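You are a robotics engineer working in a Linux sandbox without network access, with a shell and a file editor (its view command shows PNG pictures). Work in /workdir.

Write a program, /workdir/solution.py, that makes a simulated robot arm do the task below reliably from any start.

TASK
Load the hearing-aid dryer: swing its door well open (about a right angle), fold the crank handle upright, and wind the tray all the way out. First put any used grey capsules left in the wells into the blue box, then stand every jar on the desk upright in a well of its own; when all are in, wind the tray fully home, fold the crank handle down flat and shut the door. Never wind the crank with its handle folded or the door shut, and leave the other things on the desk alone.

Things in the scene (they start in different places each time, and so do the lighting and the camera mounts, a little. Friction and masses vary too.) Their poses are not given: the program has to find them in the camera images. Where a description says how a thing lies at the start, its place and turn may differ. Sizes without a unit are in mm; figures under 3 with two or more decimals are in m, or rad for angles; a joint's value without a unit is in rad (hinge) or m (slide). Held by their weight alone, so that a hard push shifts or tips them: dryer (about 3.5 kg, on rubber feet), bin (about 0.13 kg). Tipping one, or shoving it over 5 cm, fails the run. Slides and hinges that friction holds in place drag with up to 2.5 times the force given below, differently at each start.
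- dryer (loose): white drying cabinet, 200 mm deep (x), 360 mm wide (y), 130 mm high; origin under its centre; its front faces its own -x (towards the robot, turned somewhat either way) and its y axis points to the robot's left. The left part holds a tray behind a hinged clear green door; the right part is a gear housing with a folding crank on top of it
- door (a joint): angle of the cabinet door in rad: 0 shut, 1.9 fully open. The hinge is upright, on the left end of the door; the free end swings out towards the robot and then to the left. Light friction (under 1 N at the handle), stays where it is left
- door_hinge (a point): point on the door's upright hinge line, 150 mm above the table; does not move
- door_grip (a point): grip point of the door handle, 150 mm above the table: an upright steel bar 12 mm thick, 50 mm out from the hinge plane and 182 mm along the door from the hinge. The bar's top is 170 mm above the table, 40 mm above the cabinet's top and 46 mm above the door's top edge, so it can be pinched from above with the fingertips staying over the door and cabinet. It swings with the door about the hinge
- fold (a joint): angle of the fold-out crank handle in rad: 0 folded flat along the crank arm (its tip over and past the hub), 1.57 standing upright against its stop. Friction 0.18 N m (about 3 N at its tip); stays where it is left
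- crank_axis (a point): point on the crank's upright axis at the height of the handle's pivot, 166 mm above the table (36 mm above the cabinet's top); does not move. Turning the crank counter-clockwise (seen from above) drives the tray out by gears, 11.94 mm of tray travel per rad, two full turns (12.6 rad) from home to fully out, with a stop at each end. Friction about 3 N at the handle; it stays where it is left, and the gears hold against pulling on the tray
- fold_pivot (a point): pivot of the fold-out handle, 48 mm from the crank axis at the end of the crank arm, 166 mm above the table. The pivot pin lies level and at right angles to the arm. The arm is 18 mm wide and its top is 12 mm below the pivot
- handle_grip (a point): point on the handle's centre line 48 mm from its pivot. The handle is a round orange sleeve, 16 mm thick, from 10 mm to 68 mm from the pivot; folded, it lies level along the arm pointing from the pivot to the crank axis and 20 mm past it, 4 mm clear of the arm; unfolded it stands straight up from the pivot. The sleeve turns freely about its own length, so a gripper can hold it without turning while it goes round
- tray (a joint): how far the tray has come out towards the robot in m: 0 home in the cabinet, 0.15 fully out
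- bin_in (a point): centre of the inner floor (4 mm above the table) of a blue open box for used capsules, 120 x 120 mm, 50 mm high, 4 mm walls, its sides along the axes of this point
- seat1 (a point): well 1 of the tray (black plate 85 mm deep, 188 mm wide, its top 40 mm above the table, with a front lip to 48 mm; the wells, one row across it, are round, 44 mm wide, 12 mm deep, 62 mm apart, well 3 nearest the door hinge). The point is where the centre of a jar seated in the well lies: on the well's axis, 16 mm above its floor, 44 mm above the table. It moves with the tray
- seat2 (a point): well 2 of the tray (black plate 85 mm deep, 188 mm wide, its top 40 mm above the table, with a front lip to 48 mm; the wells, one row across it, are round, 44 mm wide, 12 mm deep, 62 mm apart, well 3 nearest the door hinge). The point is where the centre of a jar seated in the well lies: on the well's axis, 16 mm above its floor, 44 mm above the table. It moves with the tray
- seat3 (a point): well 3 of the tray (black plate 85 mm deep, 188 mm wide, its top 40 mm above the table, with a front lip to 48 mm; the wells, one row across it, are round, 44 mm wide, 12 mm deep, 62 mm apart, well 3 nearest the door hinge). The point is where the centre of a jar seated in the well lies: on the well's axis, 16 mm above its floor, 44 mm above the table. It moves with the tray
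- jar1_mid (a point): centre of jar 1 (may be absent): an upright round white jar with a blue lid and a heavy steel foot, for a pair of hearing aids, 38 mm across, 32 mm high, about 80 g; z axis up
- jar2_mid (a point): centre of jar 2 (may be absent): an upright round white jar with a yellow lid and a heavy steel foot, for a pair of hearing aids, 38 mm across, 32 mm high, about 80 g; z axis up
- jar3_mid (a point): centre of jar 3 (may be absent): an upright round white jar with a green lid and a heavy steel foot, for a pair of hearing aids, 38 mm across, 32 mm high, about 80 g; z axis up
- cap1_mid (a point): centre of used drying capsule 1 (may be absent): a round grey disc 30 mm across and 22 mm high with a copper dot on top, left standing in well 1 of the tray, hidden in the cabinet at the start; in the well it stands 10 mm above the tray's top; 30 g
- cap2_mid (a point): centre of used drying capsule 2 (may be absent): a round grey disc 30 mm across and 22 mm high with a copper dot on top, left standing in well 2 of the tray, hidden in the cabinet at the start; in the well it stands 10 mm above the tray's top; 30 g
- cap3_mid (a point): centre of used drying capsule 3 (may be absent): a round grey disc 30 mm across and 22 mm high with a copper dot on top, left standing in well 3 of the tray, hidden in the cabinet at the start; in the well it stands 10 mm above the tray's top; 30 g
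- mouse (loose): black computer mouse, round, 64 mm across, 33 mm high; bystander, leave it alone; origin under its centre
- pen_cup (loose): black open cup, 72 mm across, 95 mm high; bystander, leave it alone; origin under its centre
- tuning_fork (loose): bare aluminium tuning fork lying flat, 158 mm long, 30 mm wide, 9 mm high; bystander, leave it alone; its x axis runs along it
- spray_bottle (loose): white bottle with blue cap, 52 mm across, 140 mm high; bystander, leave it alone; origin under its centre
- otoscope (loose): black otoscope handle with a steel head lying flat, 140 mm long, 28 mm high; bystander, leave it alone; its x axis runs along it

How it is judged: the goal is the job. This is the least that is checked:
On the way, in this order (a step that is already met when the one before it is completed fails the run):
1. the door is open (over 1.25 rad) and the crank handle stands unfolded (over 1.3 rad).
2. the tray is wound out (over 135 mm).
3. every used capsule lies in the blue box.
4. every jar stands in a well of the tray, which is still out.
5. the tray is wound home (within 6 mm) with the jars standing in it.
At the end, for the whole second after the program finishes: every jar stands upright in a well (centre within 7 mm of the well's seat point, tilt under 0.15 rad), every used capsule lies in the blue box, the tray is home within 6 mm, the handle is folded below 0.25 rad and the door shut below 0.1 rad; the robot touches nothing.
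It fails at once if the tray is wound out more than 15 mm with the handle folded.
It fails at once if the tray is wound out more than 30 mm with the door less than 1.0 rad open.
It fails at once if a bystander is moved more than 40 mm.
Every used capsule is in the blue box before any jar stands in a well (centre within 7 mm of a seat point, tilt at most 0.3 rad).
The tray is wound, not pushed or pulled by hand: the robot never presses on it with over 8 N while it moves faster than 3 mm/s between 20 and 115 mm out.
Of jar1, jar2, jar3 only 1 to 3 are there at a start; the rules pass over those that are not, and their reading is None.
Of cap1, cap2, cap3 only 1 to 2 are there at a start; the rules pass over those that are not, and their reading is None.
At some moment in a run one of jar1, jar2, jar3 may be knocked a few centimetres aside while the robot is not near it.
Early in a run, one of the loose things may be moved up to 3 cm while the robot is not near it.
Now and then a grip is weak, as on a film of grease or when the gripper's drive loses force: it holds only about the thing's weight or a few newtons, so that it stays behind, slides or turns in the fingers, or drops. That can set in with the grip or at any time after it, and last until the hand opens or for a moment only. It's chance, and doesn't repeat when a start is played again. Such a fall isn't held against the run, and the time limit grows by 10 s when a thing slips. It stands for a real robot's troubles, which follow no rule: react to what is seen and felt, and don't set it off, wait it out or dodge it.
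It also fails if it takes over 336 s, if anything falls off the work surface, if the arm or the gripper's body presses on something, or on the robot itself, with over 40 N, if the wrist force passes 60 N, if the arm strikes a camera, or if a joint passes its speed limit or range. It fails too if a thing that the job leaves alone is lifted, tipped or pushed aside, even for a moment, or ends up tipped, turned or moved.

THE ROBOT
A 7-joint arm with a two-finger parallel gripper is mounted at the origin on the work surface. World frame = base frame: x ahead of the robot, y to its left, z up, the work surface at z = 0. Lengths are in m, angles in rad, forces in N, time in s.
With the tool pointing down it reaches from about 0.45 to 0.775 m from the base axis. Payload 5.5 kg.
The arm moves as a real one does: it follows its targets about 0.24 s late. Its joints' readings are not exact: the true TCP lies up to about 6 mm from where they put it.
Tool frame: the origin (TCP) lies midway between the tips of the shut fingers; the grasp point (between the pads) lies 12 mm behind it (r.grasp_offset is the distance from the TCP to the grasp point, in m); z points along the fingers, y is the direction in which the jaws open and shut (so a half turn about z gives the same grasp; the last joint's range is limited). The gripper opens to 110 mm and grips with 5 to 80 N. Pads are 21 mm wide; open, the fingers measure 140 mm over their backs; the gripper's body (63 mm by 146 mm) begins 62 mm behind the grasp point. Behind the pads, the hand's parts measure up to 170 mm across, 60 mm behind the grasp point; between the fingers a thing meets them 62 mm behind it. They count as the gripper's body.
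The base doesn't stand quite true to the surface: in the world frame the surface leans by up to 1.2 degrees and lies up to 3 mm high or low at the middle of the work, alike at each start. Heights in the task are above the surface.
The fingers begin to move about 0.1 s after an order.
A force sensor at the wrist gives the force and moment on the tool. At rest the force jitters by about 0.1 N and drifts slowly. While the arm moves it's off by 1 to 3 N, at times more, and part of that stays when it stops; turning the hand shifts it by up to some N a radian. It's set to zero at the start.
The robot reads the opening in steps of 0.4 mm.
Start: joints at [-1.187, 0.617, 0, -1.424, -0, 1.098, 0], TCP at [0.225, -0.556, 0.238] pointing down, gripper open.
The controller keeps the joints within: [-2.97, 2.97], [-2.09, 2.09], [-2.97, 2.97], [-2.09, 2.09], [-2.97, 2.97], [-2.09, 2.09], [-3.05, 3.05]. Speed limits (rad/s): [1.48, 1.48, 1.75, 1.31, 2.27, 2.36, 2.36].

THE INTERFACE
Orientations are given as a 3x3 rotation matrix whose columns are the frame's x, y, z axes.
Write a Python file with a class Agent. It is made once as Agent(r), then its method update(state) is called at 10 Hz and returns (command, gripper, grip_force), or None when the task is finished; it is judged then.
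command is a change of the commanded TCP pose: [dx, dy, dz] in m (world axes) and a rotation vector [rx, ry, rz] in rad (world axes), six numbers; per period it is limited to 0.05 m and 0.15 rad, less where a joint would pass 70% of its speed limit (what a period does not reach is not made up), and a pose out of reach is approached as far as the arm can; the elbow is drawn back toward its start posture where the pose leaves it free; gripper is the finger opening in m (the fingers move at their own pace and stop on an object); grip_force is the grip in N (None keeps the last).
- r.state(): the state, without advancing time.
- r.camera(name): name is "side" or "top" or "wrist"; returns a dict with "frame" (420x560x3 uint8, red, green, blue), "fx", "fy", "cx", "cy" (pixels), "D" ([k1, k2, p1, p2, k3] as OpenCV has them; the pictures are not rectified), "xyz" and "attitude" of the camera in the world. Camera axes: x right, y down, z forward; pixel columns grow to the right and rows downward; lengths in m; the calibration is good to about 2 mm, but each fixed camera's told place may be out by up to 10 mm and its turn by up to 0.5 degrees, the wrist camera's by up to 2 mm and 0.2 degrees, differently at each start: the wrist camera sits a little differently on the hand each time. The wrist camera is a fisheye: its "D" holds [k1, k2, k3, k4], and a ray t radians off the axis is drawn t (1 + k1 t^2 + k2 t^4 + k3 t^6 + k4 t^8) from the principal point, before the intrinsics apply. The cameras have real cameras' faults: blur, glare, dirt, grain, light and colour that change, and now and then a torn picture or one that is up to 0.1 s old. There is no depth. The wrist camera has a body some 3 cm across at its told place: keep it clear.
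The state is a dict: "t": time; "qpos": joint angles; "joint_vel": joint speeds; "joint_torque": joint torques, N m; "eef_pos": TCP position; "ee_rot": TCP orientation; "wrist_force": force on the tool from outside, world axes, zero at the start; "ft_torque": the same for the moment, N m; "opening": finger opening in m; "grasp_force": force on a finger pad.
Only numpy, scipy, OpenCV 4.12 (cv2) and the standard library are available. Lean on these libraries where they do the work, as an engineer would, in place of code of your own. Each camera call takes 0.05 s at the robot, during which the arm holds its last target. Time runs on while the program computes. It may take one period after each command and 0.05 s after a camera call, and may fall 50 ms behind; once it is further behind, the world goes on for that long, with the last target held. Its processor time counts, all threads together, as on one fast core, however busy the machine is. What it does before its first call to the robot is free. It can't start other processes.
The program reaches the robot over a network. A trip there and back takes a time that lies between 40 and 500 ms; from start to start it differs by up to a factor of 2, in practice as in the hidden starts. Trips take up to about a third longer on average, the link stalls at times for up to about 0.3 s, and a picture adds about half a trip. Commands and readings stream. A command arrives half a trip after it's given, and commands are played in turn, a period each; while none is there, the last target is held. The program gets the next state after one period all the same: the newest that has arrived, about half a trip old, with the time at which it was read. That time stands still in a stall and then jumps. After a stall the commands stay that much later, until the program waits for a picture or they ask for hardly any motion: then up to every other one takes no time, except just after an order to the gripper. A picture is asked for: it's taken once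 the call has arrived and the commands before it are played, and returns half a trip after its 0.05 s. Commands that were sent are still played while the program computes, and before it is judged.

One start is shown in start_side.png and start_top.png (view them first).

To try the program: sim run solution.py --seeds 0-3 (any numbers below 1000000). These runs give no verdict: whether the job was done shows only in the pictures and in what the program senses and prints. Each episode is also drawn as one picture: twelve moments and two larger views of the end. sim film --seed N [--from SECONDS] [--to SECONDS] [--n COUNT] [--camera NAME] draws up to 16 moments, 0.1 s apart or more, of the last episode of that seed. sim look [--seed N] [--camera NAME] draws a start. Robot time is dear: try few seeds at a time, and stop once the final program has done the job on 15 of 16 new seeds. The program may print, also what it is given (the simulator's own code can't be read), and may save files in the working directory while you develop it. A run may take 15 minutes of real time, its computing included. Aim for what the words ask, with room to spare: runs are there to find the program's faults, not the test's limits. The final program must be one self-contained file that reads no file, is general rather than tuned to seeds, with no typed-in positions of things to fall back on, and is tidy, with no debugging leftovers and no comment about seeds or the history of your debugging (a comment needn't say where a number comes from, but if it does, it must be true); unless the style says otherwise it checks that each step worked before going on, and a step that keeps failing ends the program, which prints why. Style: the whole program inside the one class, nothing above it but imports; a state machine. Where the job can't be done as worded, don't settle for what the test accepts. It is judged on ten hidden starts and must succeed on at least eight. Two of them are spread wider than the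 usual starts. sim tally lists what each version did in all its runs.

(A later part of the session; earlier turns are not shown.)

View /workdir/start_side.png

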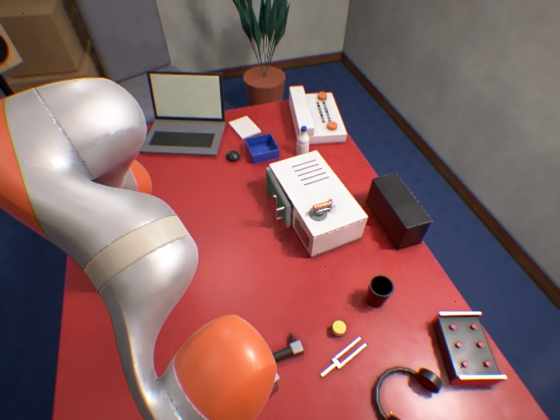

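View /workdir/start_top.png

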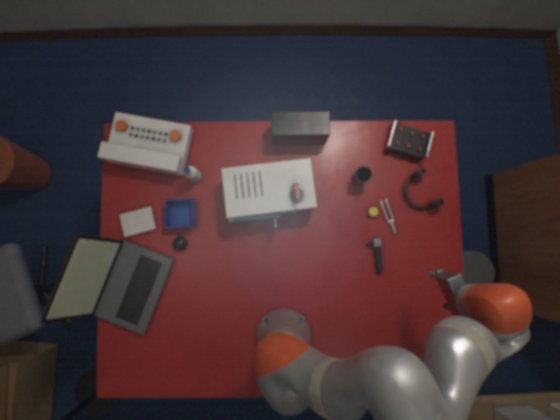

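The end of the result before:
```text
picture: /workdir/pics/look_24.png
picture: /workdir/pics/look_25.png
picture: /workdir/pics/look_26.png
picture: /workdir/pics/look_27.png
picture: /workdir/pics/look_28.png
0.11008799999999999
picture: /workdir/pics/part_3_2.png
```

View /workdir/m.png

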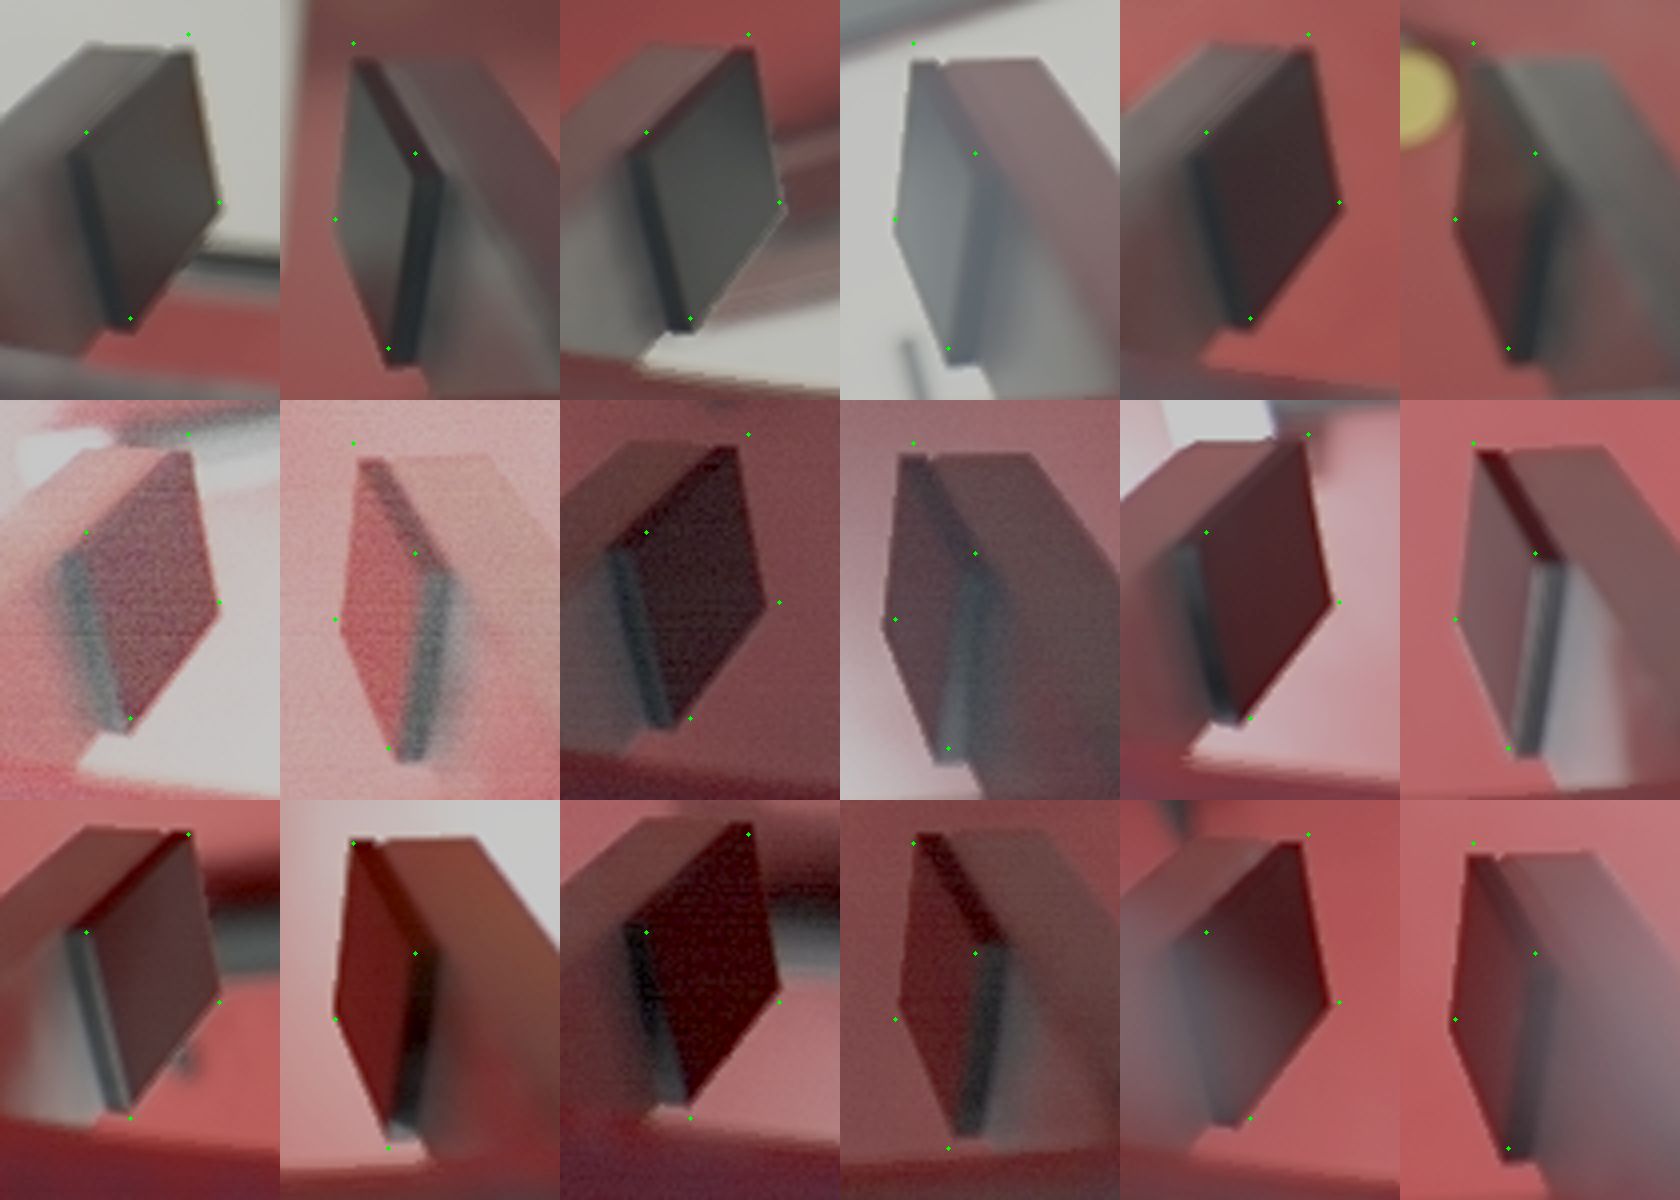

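```bash
cd /workdir; cat > solution.py <<'E'
import cv2
import numpy as np
from scipy.ndimage import uniform_filter1d
from scipy.optimize import least_squares
from scipy.spatial.transform import Rotation


class Agent:
    """Loads the hearing-aid dryer.

    A state machine: each state is a generator that yields one command per period, checks its
    own result and returns the next state. Unless called "world", coordinates are in the dryer's
    frame, whose z = 0 is the desk. A hand pose is (x, y, z, yaw, tilt): the wrist camera sits on
    the side that yaw points to, and tilt leans the hand that way about the jaw axis.
    """

    # Shape of the dryer.
    CABINET = (0.200, 0.360)
    CABINET_TOP = 0.130
    VENTS_Y = (0.030, 0.055, 0.080, 0.105, 0.130)
    HINGE = np.array([-0.100, 0.172])
    BAR = (0.182, 0.050)
    DOOR_OPEN = 1.65
    CRANK = np.array([-0.045, -0.105, 0.166])
    CRANK_ARM = 0.048
    CRANK_OUT = 4 * np.pi
    GEAR = 0.01194
    TRAY_HOME = np.array([-0.035, 0.065, 0.040])
    WELL_PITCH = 0.062
    WELL_DEPTH = 0.012

    # Shape of the loose things.
    COLOURS = ("blue", "yellow", "green")
    JAR_RADIUS, JAR_HEIGHT = 0.019, 0.032
    CAPSULE_RADIUS, CAPSULE_HEIGHT = 0.015, 0.022
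    BOX_SIDE, BOX_HEIGHT = 0.120, 0.050

    # The robot.
    PERIOD = 0.1
    SHOULDER = np.array([0.0, 0.0, 0.36])
    WRIST_TO_TCP = 0.2835
    MIN_WRIST_REACH = 0.422
    WIDE = 0.110
    SPEED, TURN_RATE = 0.25, 1.1
    TRAY_YAW = -np.pi / 2  # Jaws across the row: the hand then fits between door and cabinet.

    MAX_FAILURES = 5

    # ------------------------------------------------------------------ state machine

    def __init__(self, r):
        self.r = r
        self.state = r.state()
        self.sent_pos = np.array(self.state["eef_pos"])
        self.sent_rot = np.array(self.state["ee_rot"])
        self.jaws, self.grip_force = self.WIDE, 20.0
        self.force_zero = np.zeros(3)

        self.mount_error = np.zeros(3)
        self.pad_shots = []
        self.set_dryer(np.zeros(6))
        self.door = self.crank = self.fold = 0.0
        self.tray = self.box = self.box_yaw = None
        self.wells = [None] * 3
        self.jars = {}
        self.jar = self.capsule = None
        self.binned = 0

        self.failures = {}
        self.step = self.find_dryer
        self.running = self.step()

    def update(self, state):
        self.state = state
        while self.step is not None:
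            try:
                return next(self.running), self.jaws, self.grip_force
            except StopIteration as finished:
                self.step = finished.value
                self.running = self.step() if self.step else None
        return None

    def retry(self, why, then=None):
        """Count a failure of the present state and name the state that recovers from it."""
        name = self.step.__name__
        self.failures[name] = self.failures.get(name, 0) + 1
        if self.failures[name] >= self.MAX_FAILURES:
            print(f"Giving up, {name} keeps failing: {why}.")
            return None
        print(f"{self.state['t']:.0f} s, {name}: {why}; trying again.")
        return then or self.step

    # ------------------------------------------------------------------ states

    def find_dryer(self):
        self.set_dryer(np.zeros(6))
        self.pad_shots.append(self.shoot("wrist"))
        camera = ("top", "side")[self.failures.get("find_dryer", 0) % 2]
        x, y, yaw = self.find_rectangle(self.shoot(camera), "white", self.CABINET,
                                        self.CABINET_TOP, 0.8)
        self.set_dryer([x, y, 0, yaw, 0, 0])
        yield from self.rise(0.30)
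        if not (yield from self.survey_dryer()):
            return self.retry("the wrist camera does not see the dryer")
        return self.open_door

    def open_door(self):
        fault = yield from self.swing_door(self.DOOR_OPEN)
        return self.retry(fault) if fault else self.unfold_handle

    def unfold_handle(self):
        fault = yield from self.set_handle(upright=True)
        return self.retry(fault) if fault else self.wind_out

    def wind_out(self):
        fault = yield from self.wind(self.CRANK_OUT)
        return self.retry(fault) if fault else self.inspect_tray

    def inspect_tray(self):
        yield from self.rise(0.26)
        shot = yield from self.look([-0.16, 0.09, 0.26, self.TRAY_YAW, 0])
        shot = yield from self.look([-0.17, 0.09, 0.20, self.TRAY_YAW, 0])
        shot = yield from self.look([-0.185, 0.10, 0.15, self.TRAY_YAW, 0])
        yield from self.rise(0.26)
        shot = yield from self.look([-0.16, 0.38, 0.26, 0, 0])
        self.shoot("top"), self.shoot("side")
        shot = yield from self.look([-0.16, -0.17, 0.40, 0, 0])
        shot = yield from self.look([-0.20, -0.30, 0.25, -0.5, 0])
        yield from self.rise(0.29)
        yield from self.look_at_crank()
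        return self.wind_home

    def wind_home(self):
        fault = yield from self.wind(0.0)
        return self.retry(fault) if fault else self.fold_handle

    def fold_handle(self):
        fault = yield from self.set_handle(upright=False)
        return self.retry(fault) if fault else self.shut_door

    def shut_door(self):
        fault = yield from self.swing_door(0.0)
        if fault:
            return self.retry(fault)
        print("Done")
        return None

    # ------------------------------------------------------------------ door and crank
    # These skills return None when they have worked, and otherwise what went wrong.

    def door_point(self, angle, along, out, z):
        s, c = np.sin(angle), np.cos(angle)
        return np.r_[self.HINGE + [-along * s - out * c, -along * c + out * s], z]

    def door_pose(self, angle, z, tilt):
        """Pads around the door's bar at height z, jaws along the bar's way."""
        bar = self.door_point(angle, *self.BAR, z)
        yaw = np.arctan2(*self.BAR) - angle
        return np.r_[bar + self.hand_axes(yaw, tilt)[:, 2] * self.r.grasp_offset, yaw, tilt]

    def look_at_door(self):
        shot = yield from self.look_at_dryer(self.door_pose(self.door, 0.29, 0))
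        if shot:
            self.door = self.measure_door(shot)
        return shot

    def swing_door(self, goal):
        if not (yield from self.look_at_door()):
            return "the dryer is not recognised"
        # The bar passes close to the base: leaning the hand toward the hinge keeps it in reach.
        hinge = self.to_world(np.r_[self.HINGE, 0])
        lack = self.MIN_WRIST_REACH - np.hypot(*hinge[:2]) + np.hypot(*self.BAR)
        tilt = np.arcsin(np.clip(lack / self.WRIST_TO_TCP, 0, 0.5))
        self.jaws = 0.07
        yield from self.move(self.door_pose(self.door, 0.20, tilt))
        fault = yield from self.take(self.door_pose(self.door, 0.157, tilt), 0.012, 12)
        if not fault:
            angles = self.ramp(self.door, goal, 0.45)
            fault, i = yield from self.guide([self.door_pose(a, 0.157, tilt) for a in angles], 0.012)
            self.door = angles[i]
        yield from self.let_go(0.04, 0.21)
        return fault

    def handle_point(self, crank, fold, length):
        reach = self.CRANK_ARM - length * np.cos(fold)
        return self.CRANK + [reach * np.cos(crank), reach * np.sin(crank), length * np.sin(fold)]

    def look_at_crank(self):
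        shot = yield from self.look_at_dryer([self.CRANK[0], self.CRANK[1] + 0.04, 0.29, 0, 0])
        return shot is not None and self.measure_crank(shot)

    def set_handle(self, upright):
        if not (yield from self.look_at_crank()):
            return "the crank is not recognised"
        yaw = (self.crank + np.pi / 2) % np.pi - np.pi / 2
        goal = np.pi / 2 + 0.02 if upright else 0.0

        def pose(fold):
            # The sleeve's contact with the pads creeps toward its tip as it rises.
            length = 0.055 + 0.003 * np.sin(fold) ** 2
            return np.r_[self.handle_point(self.crank, fold, length) - [0, 0, 0.008], yaw, 0]

        self.jaws = 0.045
        yield from self.move(pose(self.fold) + [0, 0, 0.04, 0, 0])
        fault = yield from self.take(pose(self.fold), 0.016, 12)
        if not fault:
            fault, _ = yield from self.guide([pose(f) for f in self.ramp(self.fold, goal, 0.5)], 0.016)
        yield from self.let_go(0.045, 0.26)
        if not (yield from self.look_at_crank()):
            return "the crank is not recognised"
        if abs(self.fold - goal) > 0.15:
            return fault or f"the handle stays at {self.fold:.2f} rad"
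        return None

    def wind(self, goal):
        if self.fold < 1.4:
            fault = yield from self.set_handle(upright=True)
            if fault:
                return fault

        def pose(crank):
            return np.r_[self.handle_point(crank, np.pi / 2, 0.042), 0, 0]

        self.jaws = 0.05
        yield from self.move(pose(self.crank) + [0, 0, 0.045, 0, 0])
        fault = yield from self.take(pose(self.crank), 0.016, 35)
        if not fault:
            angles = self.ramp(self.crank, goal + 0.02 * np.sign(goal - self.crank), 0.9)
            fault, i = yield from self.guide([pose(a) for a in angles], 0.016)
            self.crank = angles[i]
        yield from self.let_go(0.05, 0.26)
        if not (yield from self.look_at_crank()):
            return "the crank is not recognised"
        if abs(self.crank - goal) > 0.12:
            return fault or f"the crank stays at {self.crank:.2f} rad"
        return None

    # ------------------------------------------------------------------ gripping

    def holds(self, width, tolerance=0.004):
        return abs(self.state["opening"] - width) < tolerance

    def take(self, pose, width, force):
        """Lower the open jaws to pose and shut them on something of the given width."""
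        self.zero_force()
        if not (yield from self.move(pose, speed=0.06, limit=8)):
            return "the fingers met something on the way down"
        self.zero_force()
        self.jaws, self.grip_force = 0.0, force
        before = self.state["opening"]
        yield from self.wait(2.0, lambda: self.state["opening"] < before - 0.002)
        for _ in range(12):
            before = self.state["opening"]
            yield from self.wait(0.15)
            if abs(self.state["opening"] - before) < 0.0006:
                break
        if not self.holds(width):
            return f"the jaws shut to {self.state['opening'] * 1000:.0f} mm"
        return None

    def let_go(self, opening, height):
        self.jaws = opening
        yield from self.wait(2.0, lambda: self.state["opening"] > opening - 0.003)
        yield from self.rise(height, speed=0.12)

    def guide(self, poses, width):
        """Lead a held handle along poses, giving way to forces across the path.

        Returns the fault, if any, and the index of the last pose reached with the handle held.
        """
        poses = np.array(poses)
        tangents = np.gradient(poses[:, :3], axis=0)
        tangents /= np.linalg.norm(tangents, axis=1, keepdims=True) + 1e-12
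        give = np.zeros(5)
        for i, pose in enumerate(poses):
            first = max(0, i - 25)
            tcp = self.to_local(self.state["eef_pos"]) - give[:3]
            reached = first + np.argmin(np.linalg.norm(poses[first:i + 1, :3] - tcp, axis=1))
            force = self.force()
            if not self.holds(width):
                return "the handle slipped from the fingers", reached
            if np.linalg.norm(force) > 25:
                return "the handle resists too much", reached
            across = force - tangents[reached] * (force @ tangents[reached])
            give[:3] = np.clip(give[:3] + 1e-4 * self.PERIOD * across, -0.006, 0.006)
            yield self.command(pose + give)
        yield from self.settle(0.003)
        return None if self.holds(width) else "the handle slipped from the fingers", len(poses) - 1

    # ------------------------------------------------------------------ motion

    def set_dryer(self, pose):
        """Set the dryer's world pose (x, y, z, yaw, pitch, roll)."""
        self.dryer = np.array(pose, float)
        self.axes = Rotation.from_euler("zyx", self.dryer[3:]).as_matrix()

    def to_world(self, points):
        return np.asarray(points) @ self.axes.T + self.dryer[:3]

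    def to_local(self, points):
        return (np.asarray(points) - self.dryer[:3]) @ self.axes

    def zero_force(self):
        self.force_zero = np.array(self.state["wrist_force"])

    def force(self):
        return (self.state["wrist_force"] - self.force_zero) @ self.axes

    @staticmethod
    def hand_axes(yaw, tilt):
        return Rotation.from_euler("ZY", [yaw, np.pi + tilt]).as_matrix()

    def bearing(self, point):
        """Direction from the base to point: the yaw at which the last joint is centred."""
        x, y, _ = self.to_world(point)
        return np.arctan2(y, x) - self.dryer[3]

    def command(self, pose):
        """The command that makes pose the target. Too near the base, the hand leans outward."""
        pos, rot = self.to_world(pose[:3]), self.axes @ self.hand_axes(*pose[3:])
        lack = self.MIN_WRIST_REACH - np.linalg.norm(pos - self.WRIST_TO_TCP * rot[:, 2] - self.SHOULDER)
        if lack > 0:
            axis = np.array([-pos[1], pos[0], 0]) / np.hypot(*pos[:2])
            rot = Rotation.from_rotvec(axis * lack / self.WRIST_TO_TCP).as_matrix() @ rot
        change = np.r_[pos - self.sent_pos, Rotation.from_matrix(rot @ self.sent_rot.T).as_rotvec()]
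        self.sent_pos, self.sent_rot, self.sent_tilt = pos, rot, pose[4]
        return change

    sent_tilt = 0.0

    def pose(self):
        """The hand pose last commanded."""
        point = self.to_local(self.sent_pos)
        jaw = self.sent_rot[:, 1] @ self.axes
        centre = self.bearing(point)
        yaw = centre + (np.arctan2(-jaw[0], jaw[1]) - centre + np.pi) % (2 * np.pi) - np.pi
        return np.r_[point, yaw, self.sent_tilt]

    @staticmethod
    def ease(samples, window):
        """Round off the start, the corners and the end of a sampled path."""
        padded = np.concatenate([[samples[0]] * (window // 2), samples, [samples[-1]] * (window // 2)])
        return uniform_filter1d(padded, window, axis=0, mode="nearest")[1:]

    def ramp(self, start, goal, rate):
        return self.ease(np.linspace(start, goal, int(abs(goal - start) / rate / self.PERIOD) + 2), 7)

    def travel(self, *poses, speed=SPEED, limit=np.inf):
        """Pass through poses; False if an upward force above limit stopped the hand."""
        samples = [self.pose()]
        for pose in np.array(poses, float):
            change = pose - samples[-1]
            time = max(np.linalg.norm(change[:3]) / speed, abs(change[3]) / self.TURN_RATE,
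                       abs(change[4]) / 0.4)
            samples.extend(np.linspace(samples[-1], pose, int(time / self.PERIOD) + 2)[1:])
        for pose in self.ease(samples, 3):
            if self.force()[2] > limit:
                return False
            yield self.command(pose)
        return True

    def move(self, *poses, speed=SPEED, limit=np.inf):
        """Travel and come to rest at the last pose; False if the hand met something."""
        free = yield from self.travel(*poses, speed=speed, limit=limit)
        arrived = free and (yield from self.settle(0.0006, limit))
        if not free or self.force()[2] > limit:
            yield self.command(np.r_[self.to_local(self.state["eef_pos"]) + [0, 0, 0.002], self.pose()[3:]])
            return False
        if not arrived and limit == np.inf:
            # The controller drops what a period does not reach: make that up.
            self.sent_pos, self.sent_rot = np.array(self.state["eef_pos"]), np.array(self.state["ee_rot"])
            yield from self.travel(poses[-1], speed=0.1)
            yield from self.settle(0.0006)
        return True

    def rise(self, height, speed=SPEED):
        pose = self.pose()
        if pose[2] < height:
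            pose[2] = height
            yield from self.travel(pose, speed=speed)

    def wait(self, seconds, until=lambda: False):
        end = self.state["t"] + seconds
        while self.state["t"] < end and not until():
            yield np.zeros(6)
        return until()

    def settle(self, tolerance, limit=np.inf):
        def arrived():
            return (np.linalg.norm(self.state["eef_pos"] - self.sent_pos) < tolerance
                    and np.abs(self.state["ee_rot"] - self.sent_rot).max() < 10 * tolerance
                    and np.abs(self.state["joint_vel"]).max() < 0.03)

        return (yield from self.wait(1.8, lambda: arrived() or self.force()[2] > limit))

    # ------------------------------------------------------------------ finding the dryer's parts

    def look(self, pose):
        self.jaws = self.WIDE
        yield from self.move(pose)
        return self.shoot("wrist")

    def survey_dryer(self):
        """Find the dryer, and with it the desk's plane, in a view of its whole top."""
        shot = yield from self.look([-0.07, 0, 0.38, 0, 0])
        self.pad_shots.append(shot)
        self.calibrate_mount()
        x, y, yaw = self.find_rectangle(shot, "white", self.CABINET, self.CABINET_TOP, 0.3)
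        self.set_dryer(np.r_[self.to_world([x, y, 0]), self.dryer[3:] + [yaw, 0, 0]])
        return self.fit_dryer(shot, [0.02, 0.02, 0.01, 0.1, 0.02, 0.02])

    def look_at_dryer(self, pose):
        """A picture from pose to which the dryer has been fitted anew, or None."""
        for _ in range(2):
            shot = yield from self.look(pose)
            if self.fit_dryer(shot, [0.003, 0.003, 0.001, 0.01, 0.0005, 0.0005]):
                return shot
            if not (yield from self.survey_dryer()):
                break
        return None

    def calibrate_mount(self):
        """Find how the wrist camera really sits on the hand from the open fingers' outlines."""
        edges = []
        for y in (-self.WIDE / 2, self.WIDE / 2):
            corners = [(-0.0103, 1.2 * y, 0), (-0.0103, y, 0), (0.0103, y, 0), (0.0103, y, -0.025)]
            edges += [self.line(a, b, 10) for a, b in zip(corners, corners[1:])]

        def place(error, points, shot):
            return self.to_local(shot["tcp"] + (points - error) @ shot["hand"].T)

        self.mount_error = np.zeros(3)
        error, quality = self.fit_edges(self.pad_shots, None, np.vstack(edges), place,
                                        np.zeros(3), [0.002] * 3, (8, 5, 3))
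        if quality > 0.5:
            self.mount_error = error

    def fit_dryer(self, shot, spread):
        top = self.CABINET_TOP
        edges = [self.rectangle((0, 0, top), self.CABINET, 40)]
        for y in self.VENTS_Y:
            edges += [self.line((-0.03, y + 0.0025, top), (0.07, y + 0.0025, top), 5),
                      self.line((0.07, y - 0.0025, top), (-0.03, y - 0.0025, top), 5)]

        def place(pose, points, _):
            return self.to_local(Rotation.from_euler("zyx", pose[3:]).apply(points) + pose[:3])

        pose, quality = self.fit_edges([shot], "white", np.vstack(edges), place, self.dryer,
                                       spread, (12, 6, 3))
        if quality > 0.65:
            self.set_dryer(pose)
        return quality > 0.65

    def measure_door(self, shot):
        """The door angle at which the outlines of the door and its handle match the picture best."""
        def at(along, out, z):
            return self.door_point(0, along, out, z)

        along, out = self.BAR
        edges = [self.line(at(0.06, 0.015, 0.124), at(0.204, 0.015, 0.124), 16),
                 self.line(at(0.14, 0.003, 0.124), at(0.204, 0.003, 0.124), 8),
                 self.circle(at(along, out, 0.170), 0.006, 16)]
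        edges += [self.line(at(along + side, 0.018, z), at(along + side, 0.042, z), 4)
                  for side in (-0.004, 0.004) for z in (0.045, 0.097)]
        hinge = np.r_[self.HINGE, 0]
        angles = np.arange(0, 1.9, 0.004)
        turns = Rotation.from_rotvec(np.outer(angles, [0, 0, -1])).as_matrix()
        swung = np.einsum("aij,nkj->anki", turns, np.vstack(edges) - hinge) + hinge
        pixels, _, slopes = self.edge_profiles(shot, None, swung.reshape(-1, 2, 3), np.arange(-1.5, 2))
        strength = slopes.max(axis=1) * self.in_view(shot, pixels)
        score = (strength / (strength + 5)).reshape(len(angles), -1).mean(axis=1)
        return angles[np.argmax(uniform_filter1d(score, 3))]

    def measure_crank(self, shot):
        """Fit the crank and fold angles to the orange sleeve's silhouette."""
        region = self.silhouette(shot, self.cylinder(self.CRANK - [0, 0, 0.01], 0.062, 0.082))
        orange = self.feature(shot, "orange") * region
        level = np.sort(orange[region])[-150]
        _, labels, stats, _ = cv2.connectedComponentsWithStats((orange > 0.5 * level).astype(np.uint8))
        if level < 0.05:
            return False
        blob = np.argwhere(labels == 1 + np.argmax(stats[1:, cv2.CC_STAT_AREA]))[:, ::-1]
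        ring = self.circle((0, 0, 0), 1.0, 24)[:, 0, :2]
        extents = (blob @ ring.T).max(axis=0)

        def misfit(x):
            crank, fold, blur = x
            ends = np.array([self.handle_point(crank, fold, length) for length in (0.010, 0.068)])
            pin = np.array([-np.sin(crank), np.cos(crank), 0])
            rim = 0.008 * ring @ [pin, np.cross(pin, (ends[1] - ends[0]) / 0.058)]
            outline = self.project(shot, np.vstack([ends[0] + rim, ends[1] + rim]))
            return (outline @ ring.T).max(axis=0) + blur - extents

        guesses = [(self.crank + turn, fold, 0) for turn in np.arange(-3, 3.2, 0.3)
                   for fold in (0.05, 0.5, 1.0, 1.5)]
        guesses.sort(key=lambda x: np.abs(misfit(x)).sum())
        bounds = ([-np.inf, -0.1, -2], [np.inf, 1.67, 2])
        best = min((least_squares(misfit, x, bounds=bounds, loss="soft_l1") for x in guesses[:4]),
                   key=lambda fit: fit.cost)
        self.crank_misfit = np.abs(best.fun).mean(), level, best.x[2]
        if np.abs(best.fun).mean() > 2.5:
            return False
        self.crank += (best.x[0] - self.crank + np.pi) % (2 * np.pi) - np.pi
        self.fold = best.x[1]
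        return True

    # ------------------------------------------------------------------ image tools

    def shoot(self, name):
        """Take a picture, with a mask of the pixels that the hand does not hide."""
        shot = dict(self.r.camera(name), name=name)
        self.state = self.r.state()
        shot["image"] = cv2.GaussianBlur(shot["frame"].astype(np.float32), (0, 0), 1.0)
        shot["clear"] = np.pad(np.ones(np.subtract(shot["frame"].shape[:2], 8), bool), 4)
        if name == "wrist":
            shot["tcp"], shot["hand"] = np.array(self.state["eef_pos"]), np.array(self.state["ee_rot"])
            shot["clear"][330:] = False
            gap = self.state["opening"] / 2 - 0.002
            finger = np.array([(x, gap + y, z) for x in (-0.014, 0.014)
                               for y, z in ((0, 0.002), (0.019, 0.002), (0, -0.06), (0.024, -0.06))])
            for side in (-1, 1):
                corners = shot["tcp"] + (finger * [1, side, 1]) @ shot["hand"].T
                shot["clear"] &= ~self.silhouette(shot, self.to_local(corners))
        return shot

    def project(self, shot, points):
        points = np.asarray(points, float)
        origin, lens = shot["xyz"], cv2.projectPoints
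        if shot["name"] == "wrist":
            origin, lens = origin + shot["hand"] @ self.mount_error, cv2.fisheye.projectPoints
        rays = (self.to_world(points.reshape(-1, 1, 3)) - origin) @ shot["attitude"]
        # Rays far outside the field of view must not fold back into the picture.
        rays[..., 2] = np.maximum(rays[..., 2], 0.6 * np.linalg.norm(rays[..., :2], axis=-1))
        matrix = np.array([[shot["fx"], 0, shot["cx"]], [0, shot["fy"], shot["cy"]], [0, 0, 1]])
        pixels = lens(rays, np.zeros(3), np.zeros(3), matrix, np.asarray(shot["D"], float))[0]
        return pixels.reshape(points.shape[:-1] + (2,))

    @staticmethod
    def sample(image, pixels):
        return cv2.remap(image.astype(np.float32, copy=False), pixels.astype(np.float32), None,
                         cv2.INTER_LINEAR, borderMode=cv2.BORDER_REPLICATE)

    def in_view(self, shot, pixels):
        return self.sample(shot["clear"], pixels[None])[0] > 0.99

    def silhouette(self, shot, points):
        mask = np.zeros(shot["frame"].shape[:2], np.uint8)
        hull = cv2.convexHull(np.round(self.project(shot, points)).astype(np.int32))
        return cv2.fillConvexPoly(mask, hull, 1) > 0

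    @staticmethod
    def feature(shot, name):
        """An image that is high where the picture has the named colour."""
        if name not in shot:
            r, g, b = cv2.split(shot["image"])
            if name == "white":
                shot[name] = (g + b) / 510
            else:
                excess = {"blue": b - np.maximum(r, g), "green": g - np.maximum(r, b),
                          "yellow": g - b - 0.7 * np.abs(r - g), "orange": np.minimum(g - b, r - b)}
                shot[name] = excess[name] / (shot["image"].max(axis=2) + 30)
        return shot[name]

    # Outlines are arrays of short directed pieces; what they enclose lies to their left.

    @staticmethod
    def line(a, b, count):
        share = np.linspace(0.08, 0.92, count)[:, None, None] + np.array([[0], [0.01]])
        return np.asarray(a) + share * np.subtract(b, a)

    def rectangle(self, centre, size, count):
        corners = [np.add(centre, (x * size[0] / 2, y * size[1] / 2, 0))
                   for x, y in ((-1, -1), (1, -1), (1, 1), (-1, 1))]
        return np.vstack([self.line(corners[i - 1], corners[i], count) for i in range(4)])

    @staticmethod
    def circle(centre, radius, count):
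        angle = np.linspace(0, 2 * np.pi, count, endpoint=False)[:, None] + [0, 0.01]
        return np.asarray(centre) + radius * np.stack([np.cos(angle), np.sin(angle), 0 * angle], -1)

    def cylinder(self, foot, radius, height):
        rim = self.circle(foot, radius, 24)[:, 0]
        return np.vstack([rim, rim + [0, 0, height]])

    def edge_profiles(self, shot, feature, edges, offsets):
        """Pixels and outward normals of edges, and the picture's fall at offsets along the normals.

        With feature None, any change of colour counts as a fall.
        """
        ends = self.project(shot, edges)
        pixels, along = ends[:, 0], ends[:, 1] - ends[:, 0]
        normals = along[:, ::-1] * [-1, 1] / (np.linalg.norm(along, axis=1, keepdims=True) + 1e-12)
        spots = pixels[:, None] + offsets[:, None] * normals[:, None]
        image = self.feature(shot, feature) if feature else shot["image"]
        fall = self.sample(image, spots - normals[:, None]) - self.sample(image, spots + normals[:, None])
        return pixels, normals, fall if feature else np.linalg.norm(fall, axis=2)

    def fit_edges(self, shots, feature, edges, place, guess, spread, widths):
        """Fit x so that place(x, edges, shot) lies on the pictures' edges.

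        The search narrows through widths (pixels); spread says how far x may be from guess.
        Returns x and the share of the visible edge points that agree with it.
        """
        guess, spread = np.array(guess, float), np.array(spread)
        change = np.zeros(len(guess))
        for width in widths:
            offsets = np.arange(-width, width + 0.1, 0.25)
            matches, visible = [], 0
            for shot in shots:
                placed = place(guess + change * spread, edges.reshape(-1, 3), shot).reshape(edges.shape)
                pixels, normals, slopes = self.edge_profiles(shot, feature, placed, offsets)
                found = offsets[uniform_filter1d(slopes, 5, axis=1).argmax(axis=1)]
                targets = pixels + found[:, None] * normals
                seen = self.in_view(shot, pixels) & self.in_view(shot, targets)
                good = seen & (np.abs(found) < width) & (slopes.max(axis=1) > 0.01)
                visible += seen.sum()
                if good.any():
                    matches.append((shot, edges[good, 0], targets[good], normals[good]))
            if not matches or visible < 12:
                return guess, 0.0

            def misfit(step):
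                x = guess + step * spread
                return np.concatenate([((self.project(s, place(x, p, s)) - q) * n).sum(axis=1)
                                       for s, p, q, n in matches] + [step])

            fit = least_squares(misfit, change, loss="cauchy", f_scale=width / 4, max_nfev=15)
            change = fit.x
        return guess + change * spread, np.sum(np.abs(fit.fun[:-len(guess)]) < 1.2) / visible

    @staticmethod
    def grid(centre, half, cell):
        """A level square of points about centre; x runs down its rows and y along them."""
        steps = np.arange(-round(half / cell), round(half / cell) + 1) * cell
        x, y = np.meshgrid(steps, steps, indexing="ij")
        return np.stack([x, y, 0 * x], -1) + centre

    def within_reach(self, points):
        world = self.to_world(points)
        distance = np.hypot(world[..., 0], world[..., 1])
        return (distance > 0.3) & (distance < 0.84) & (world[..., 0] > 0.15)

    def workspace(self, height, cell):
        """A grid of points at height above the desk that covers the arm's reach."""
        return self.grid(np.r_[self.to_local([0.55, 0, 0])[:2], height], 0.72, cell)

    def find_rectangle(self, shot, feature, size, height, max_yaw):
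        """(x, y, yaw) of the level rectangle within reach that stands out most on all four sides."""
        cell, band = 0.005, 3
        points = self.workspace(height, cell)
        plan = self.sample(self.feature(shot, feature), self.project(shot, points))
        layers = np.dstack([plan, self.within_reach(points), points[..., :2]]).astype(np.float32)
        rows, columns = (round(side / cell / 2) for side in size)
        best = (-1.0,)
        for yaw in np.arange(-max_yaw, max_yaw, 0.04):
            turn = cv2.getRotationMatrix2D((len(plan) // 2,) * 2, -np.degrees(yaw), 1)
            turned, allowed, x, y = cv2.split(cv2.warpAffine(layers, turn, plan.shape))
            score = 0
            for axis, half, window in ((0, rows, (2 * columns - 1, band)), (1, columns, (band, 2 * rows - 1))):
                strip = cv2.blur(turned, window)
                for side in (-1, 1):
                    step = np.roll(strip, side * (half - 2), axis) - np.roll(strip, side * (half + 2), axis)
                    score = score + np.sqrt(np.maximum(step, 0)) * (allowed > 0.5)
            i = np.argmax(score)
            best = max(best, (score.flat[i], x.flat[i], y.flat[i], yaw))
        return best[1:]
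E
cat > harness.txt <<'E'


import pickle as _pk, time as _tm, os as _os
_Base = Agent
class Agent(_Base):
    def __init__(s, r):
        s._shots=[]; s._log=[]; s._last=None; s._peak=0
        np.set_printoptions(precision=4,suppress=True,linewidth=200)
        super().__init__(r)
    def shoot(s, name):
        c=super().shoot(name)
        d={k:c[k] for k in ('frame','fx','fy','cx','cy','D','xyz','attitude','name')}
        d.update(st=dict(s.state),step=s.step.__name__,vars={k:_pk.loads(_pk.dumps(v)) for k,v in s.__dict__.items() if k in('dryer','mount_error','door','crank','fold','tray','box','jars','jar','capsule','wells','binned')})
        s._shots.append(d); return c
    def _p(s,*a):
        if VERBOSE: print('   [%d] %.1f'%(len(s._shots)-1,s.state['t']),*a)
    def fit_edges(s,shots,feature,*a):
        x,q=super().fit_edges(shots,feature,*a); s._p('fit',feature,x,round(q,2)); return x,q
    def measure_door(s,shot):
        a=super().measure_door(shot); s._p('door',round(s.door,3),'->',a); return a
    def measure_crank(s,shot):
        ok=super().measure_crank(shot); s._p('crank',ok,round(s.crank,3),round(s.fold,3),np.array(getattr(s,'crank_misfit',0))); return ok
    def take(s,*a,**k):
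        f=yield from super().take(*a,**k); s._p('take',f,round(s.state['opening'],4),round(s.state['grasp_force'],1),s.force().round(1)); return f
    def guide(s,*a,**k):
        n=len(s._log); f=yield from super().guide(*a,**k)
        F=np.array([l[0]['wrist_force']-s.force_zero for l in s._log[n-1:]]); o=[l[0]['opening'] for l in s._log[n-1:]]
        s._p('guide',f,'min',F.min(0).round(1),'max',F.max(0).round(1),'end',F[-1].round(1),'open %.4f %.4f'%(min(o),max(o))); return f
    def update(s,st):
        try: out=super().update(st)
        except Exception:
            import traceback; print(traceback.format_exc()); out=None
        n=s.step.__name__ if s.step else None
        s._log.append((dict(st),s.sent_pos,n,s.jaws,s.grip_force))
        if n!=s._last: s._p('->',n); s._last=n
        if out is None or len(s._log)%300==0 or (np.linalg.norm(st['wrist_force'])>35):
            if not hasattr(s,'_fn'): s._fn='/workdir/data/r_%d_%d.pkl'%(_tm.time()%1e6,s._shots[0]['frame'].sum()%1000); print('FILE',s._fn)
            _pk.dump((s._shots,s._log),open(s._fn,'wb'))
        return out
E
cat > run.sh <<'E'
#!/bin/bash
# usage: run.sh seeds [verbose] [extra harness]
cd /workdir; (cat solution.py; echo "VERBOSE=${2:-1}"; cat harness.txt $3) > dev.py
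sim run dev.py --seeds $1 > out.txt 2>&1
python3 - <<'P'
import re,os
seed=None
for l in open('/workdir/out.txt'):
    m=re.match(r'seed (\d+):',l)
    if m: seed=m[1]
    m=re.search(r'FILE (\S+)',l)
    if m and os.path.exists(m[1]): os.rename(m[1],f'/workdir/data/s{seed}.pkl')
    elif 'printed:' not in l: print(l.rstrip().replace('(forces smoothed over 0.04 s; joint_speed as a share of its limit)',''))
P
E
chmod +x run.sh
cat > off.py <<'E'
import pickle, numpy as np, cv2, time
from solution import Agent
np.set_printoptions(precision=4,suppress=True,linewidth=200)
class R:
    grasp_offset=.0125
    def state(s): return s.c['st']
    def camera(s,n): return s.c
def load(f): return pickle.load(open(f'/workdir/data/{f}.pkl','rb'))
def ag(c,dryer=None,a=None):
    if a is None:
        r=R(); r.c=c; a=Agent(r)
        a.__dict__.update(c.get('vars',{})); a.set_dryer(a.dryer if dryer is None else dryer)
    a.r.c=c
    return a,a.shoot(c['name'])
E
cat > t1.py <<'E'
from off import *
s1,_=load('p1_0'); s2,log=load('p2_1')
a,top=ag(s1[0]); t=time.process_time(); print(a.find_rectangle(top,'white',a.CABINET,.13,.8),time.process_time()-t)
for i in range(7,23):
    c=dict(s1[0]); c['frame']=cv2.imread(f'pics/look_{i}.png')[...,::-1]; a,s=ag(c)
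    print(i-7,np.array(a.find_rectangle(s,'white',a.CABINET,.13,.8)),np.array(a.find_rectangle(s,'blue',(.12,.12),.05,.8)))
a,s=ag(s1[1]); print(a.find_rectangle(s,'white',a.CABINET,.13,.8))
a,s=ag(s1[4],[.69,0,0,0,0,0]); a.pad_shots=[s,ag(s1[2],a=a)[1]]; a.calibrate_mount(); print(a.mount_error)
print(a.find_rectangle(s,'white',a.CABINET,.13,.3)); print(a.fit_dryer(s,[0.02, 0.02, 0.01, 0.1, 0.02, 0.02]),a.dryer)
d=a.dryer
for c in s1[3:]+s2[:15]:
    a.set_dryer(d); s=ag(c,a=a)[1]; t=time.process_time()
    print(a.fit_dryer(s,[0.003, 0.003, 0.001, 0.01, 0.0005, 0.0005]),a.dryer,a.measure_door(s),end=' ')
    try: print(a.measure_crank(s),round(a.crank,3),round(a.fold,3),np.array(a.crank_misfit),round(time.process_time()-t,2))
    except Exception as e: print(e)
    a.crank=0
E
python3 t1.py
```

```text
(np.float32(0.69), np.float32(0.005), np.float64(6.661338147750939e-16)) 0.19074057200000005
0 [0.6627 0.0341 0.08  ] [0.5491 0.3684 0.32  ]
1 [ 0.6314 -0.035  -0.12  ] [ 0.4703  0.3477 -0.32  ]
2 [0.695 0.005 0.   ] [0.5625 0.4073 0.08  ]
3 [ 0.6838 -0.0353 -0.04  ] [ 0.5317  0.3916 -0.36  ]
4 [ 0.6216  0.0372 -0.04  ] [0.5522 0.3589 0.32  ]
5 [0.6744 0.02   0.04  ] [0.582  0.3528 0.24  ]
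6 [ 0.6578 -0.0219 -0.2   ] [0.5533 0.3966 0.08  ]
7 [ 0.6219 -0.0572 -0.16  ] [ 0.473   0.3792 -0.24  ]
8 [0.655 0.103 0.16 ] [0.5291 0.4119 0.16  ]
9 [0.6597 0.0094 0.04  ] [0.4519 0.3413 0.28  ]
10 [ 0.66   -0.0228  0.16  ] [ 0.5306  0.3394 -0.4   ]
11 [0.645 0.005 0.   ] [ 0.4758  0.3387 -0.28  ]
12 [ 0.6916  0.0344 -0.04  ] [0.57  0.365 0.   ]
13 [ 0.6783 -0.0208 -0.16  ] [ 0.5539  0.4411 -0.32  ]
14 [0.725 0.    0.   ] [ 0.5528  0.4258 -0.28  ]
15 [ 0.7053 -0.0037  0.04  ] [ 0.5397  0.4069 -0.16  ]
(np.float32(0.69), np.float32(0.015), np.float64(6.661338147750939e-16))
[0. 0. 0.]
(np.float32(-0.01), np.float32(-0.00265625), np.float64(-0.02000000000000013))
True [ 0.6801 -0.0035  0.0028 -0.0212 -0.0055  0.0074]
True [ 0.6805 -0.0028 -0.0001 -0.02   -0.0055  0.0074] 0.044 True -0.012 0.136 [ 0.7432  0.1898 -1.2195] 0.11
True [ 0.6801 -0.0035  0.0028 -0.0214 -0.0055  0.0075] 0.048 True -0.008 -0.011 [ 0.4024  0.1963 -0.9025] 0.09
True [ 0.6806 -0.0026 -0.0006 -0.0207 -0.0055  0.0073] 0.02 False 0 -0.011 [14.0871  0.4012 -2.    ] 0.12
True [ 0.6805 -0.0028  0.0029 -0.0244 -0.0055  0.0074] 0.028 True 0.027 0.008 [ 0.9834  0.2136 -1.4344] 0.11
True [ 0.6814 -0.0017  0.0013 -0.018  -0.0112  0.0072] 0.044 True 0.021 0.04 [ 1.3676  0.2133 -1.2914] 0.14
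True [ 0.682  -0.0042  0.0042 -0.0178 -0.0055  0.0074] 0.048 False 0 0.04 [23.8387  0.0545  2.    ] 0.16
True [ 0.6828 -0.0027  0.0029 -0.0176 -0.0055  0.0074] 0.044 False 0 0.04 [24.6842  0.0635  1.9998] 0.69
True [ 0.6815  0.0002  0.0015 -0.0165 -0.0055  0.0075] 0.048 True 0.007 0.122 [ 0.8943  0.2158 -1.2198] 0.11
True [ 0.6814  0.0039  0.0129 -0.0222 -0.0055  0.0074] 0.064 index -150 is out of bounds for axis 0 with size 0
True [ 0.6803 -0.0035  0.0023 -0.0212 -0.0055  0.0074] 0.048 True -0.005 -0.022 [ 0.4966  0.1961 -0.7361] 0.1
True [ 0.682  -0.0044  0.0028 -0.0189 -0.0055  0.0075] 0.048 True -0.004 0.025 [ 1.6951  0.2139 -1.7072] 0.1
True [ 0.682  -0.0038  0.003  -0.0093 -0.0055  0.0074] 0.06 False 0 0.025 [19.0004  0.2006 -2.    ] 0.11
True [ 0.6804 -0.0035  0.0028 -0.0199 -0.0055  0.0074] 0.5 index -150 is out of bounds for axis 0 with size 0
False [ 0.6801 -0.0035  0.0028 -0.0212 -0.0055  0.0074] 1.088 index -150 is out of bounds for axis 0 with size 0
False [ 0.6801 -0.0035  0.0028 -0.0212 -0.0055  0.0074] 1.6320000000000001 index -150 is out of bounds for axis 0 with size 0
False [ 0.6801 -0.0035  0.0028 -0.0212 -0.0055  0.0074] 1.6280000000000001 index -150 is out of bounds for axis 0 with size 0
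True [ 0.6806 -0.0016  0.0005 -0.0177 -0.0055  0.0074] 0.0 False 0 0.025 [ 5.8324  0.349  -2.    ] 0.16
True [ 0.6815 -0.0013  0.0006 -0.0193 -0.0055  0.0074] 0.0 False 0 0.025 [ 5.6427  0.189  -2.    ] 0.14
True [ 0.6807 -0.0015  0.001  -0.0174 -0.0055  0.0075] 0.0 False 0 0.025 [ 5.2312  0.1655 -2.    ] 0.12
True [ 0.677  -0.0071  0.0011 -0.0326 -0.0054  0.0074] 0.0 True 0.957 1.581 [ 1.2652  0.2047 -2.    ] 0.11
True [ 0.6764 -0.0088  0.0021 -0.033  -0.0055  0.0075] 1.6360000000000001 True 0.926 1.567 [ 0.3969  0.1732 -0.2961] 0.12
True [ 0.6767 -0.0085  0.0023 -0.0318 -0.0055  0.0074] 0.0 False 0 1.567 [ 7.78    0.1743 -2.    ] 0.11
True [ 0.6768 -0.0086  0.0027 -0.0278 -0.0055  0.0074] 0.0 False 0 1.567 [28.8607  0.0709  2.    ] 0.15
True [ 0.6787 -0.0092  0.003  -0.0269 -0.0055  0.0075] 1.62 index -150 is out of bounds for axis 0 with size 138
```

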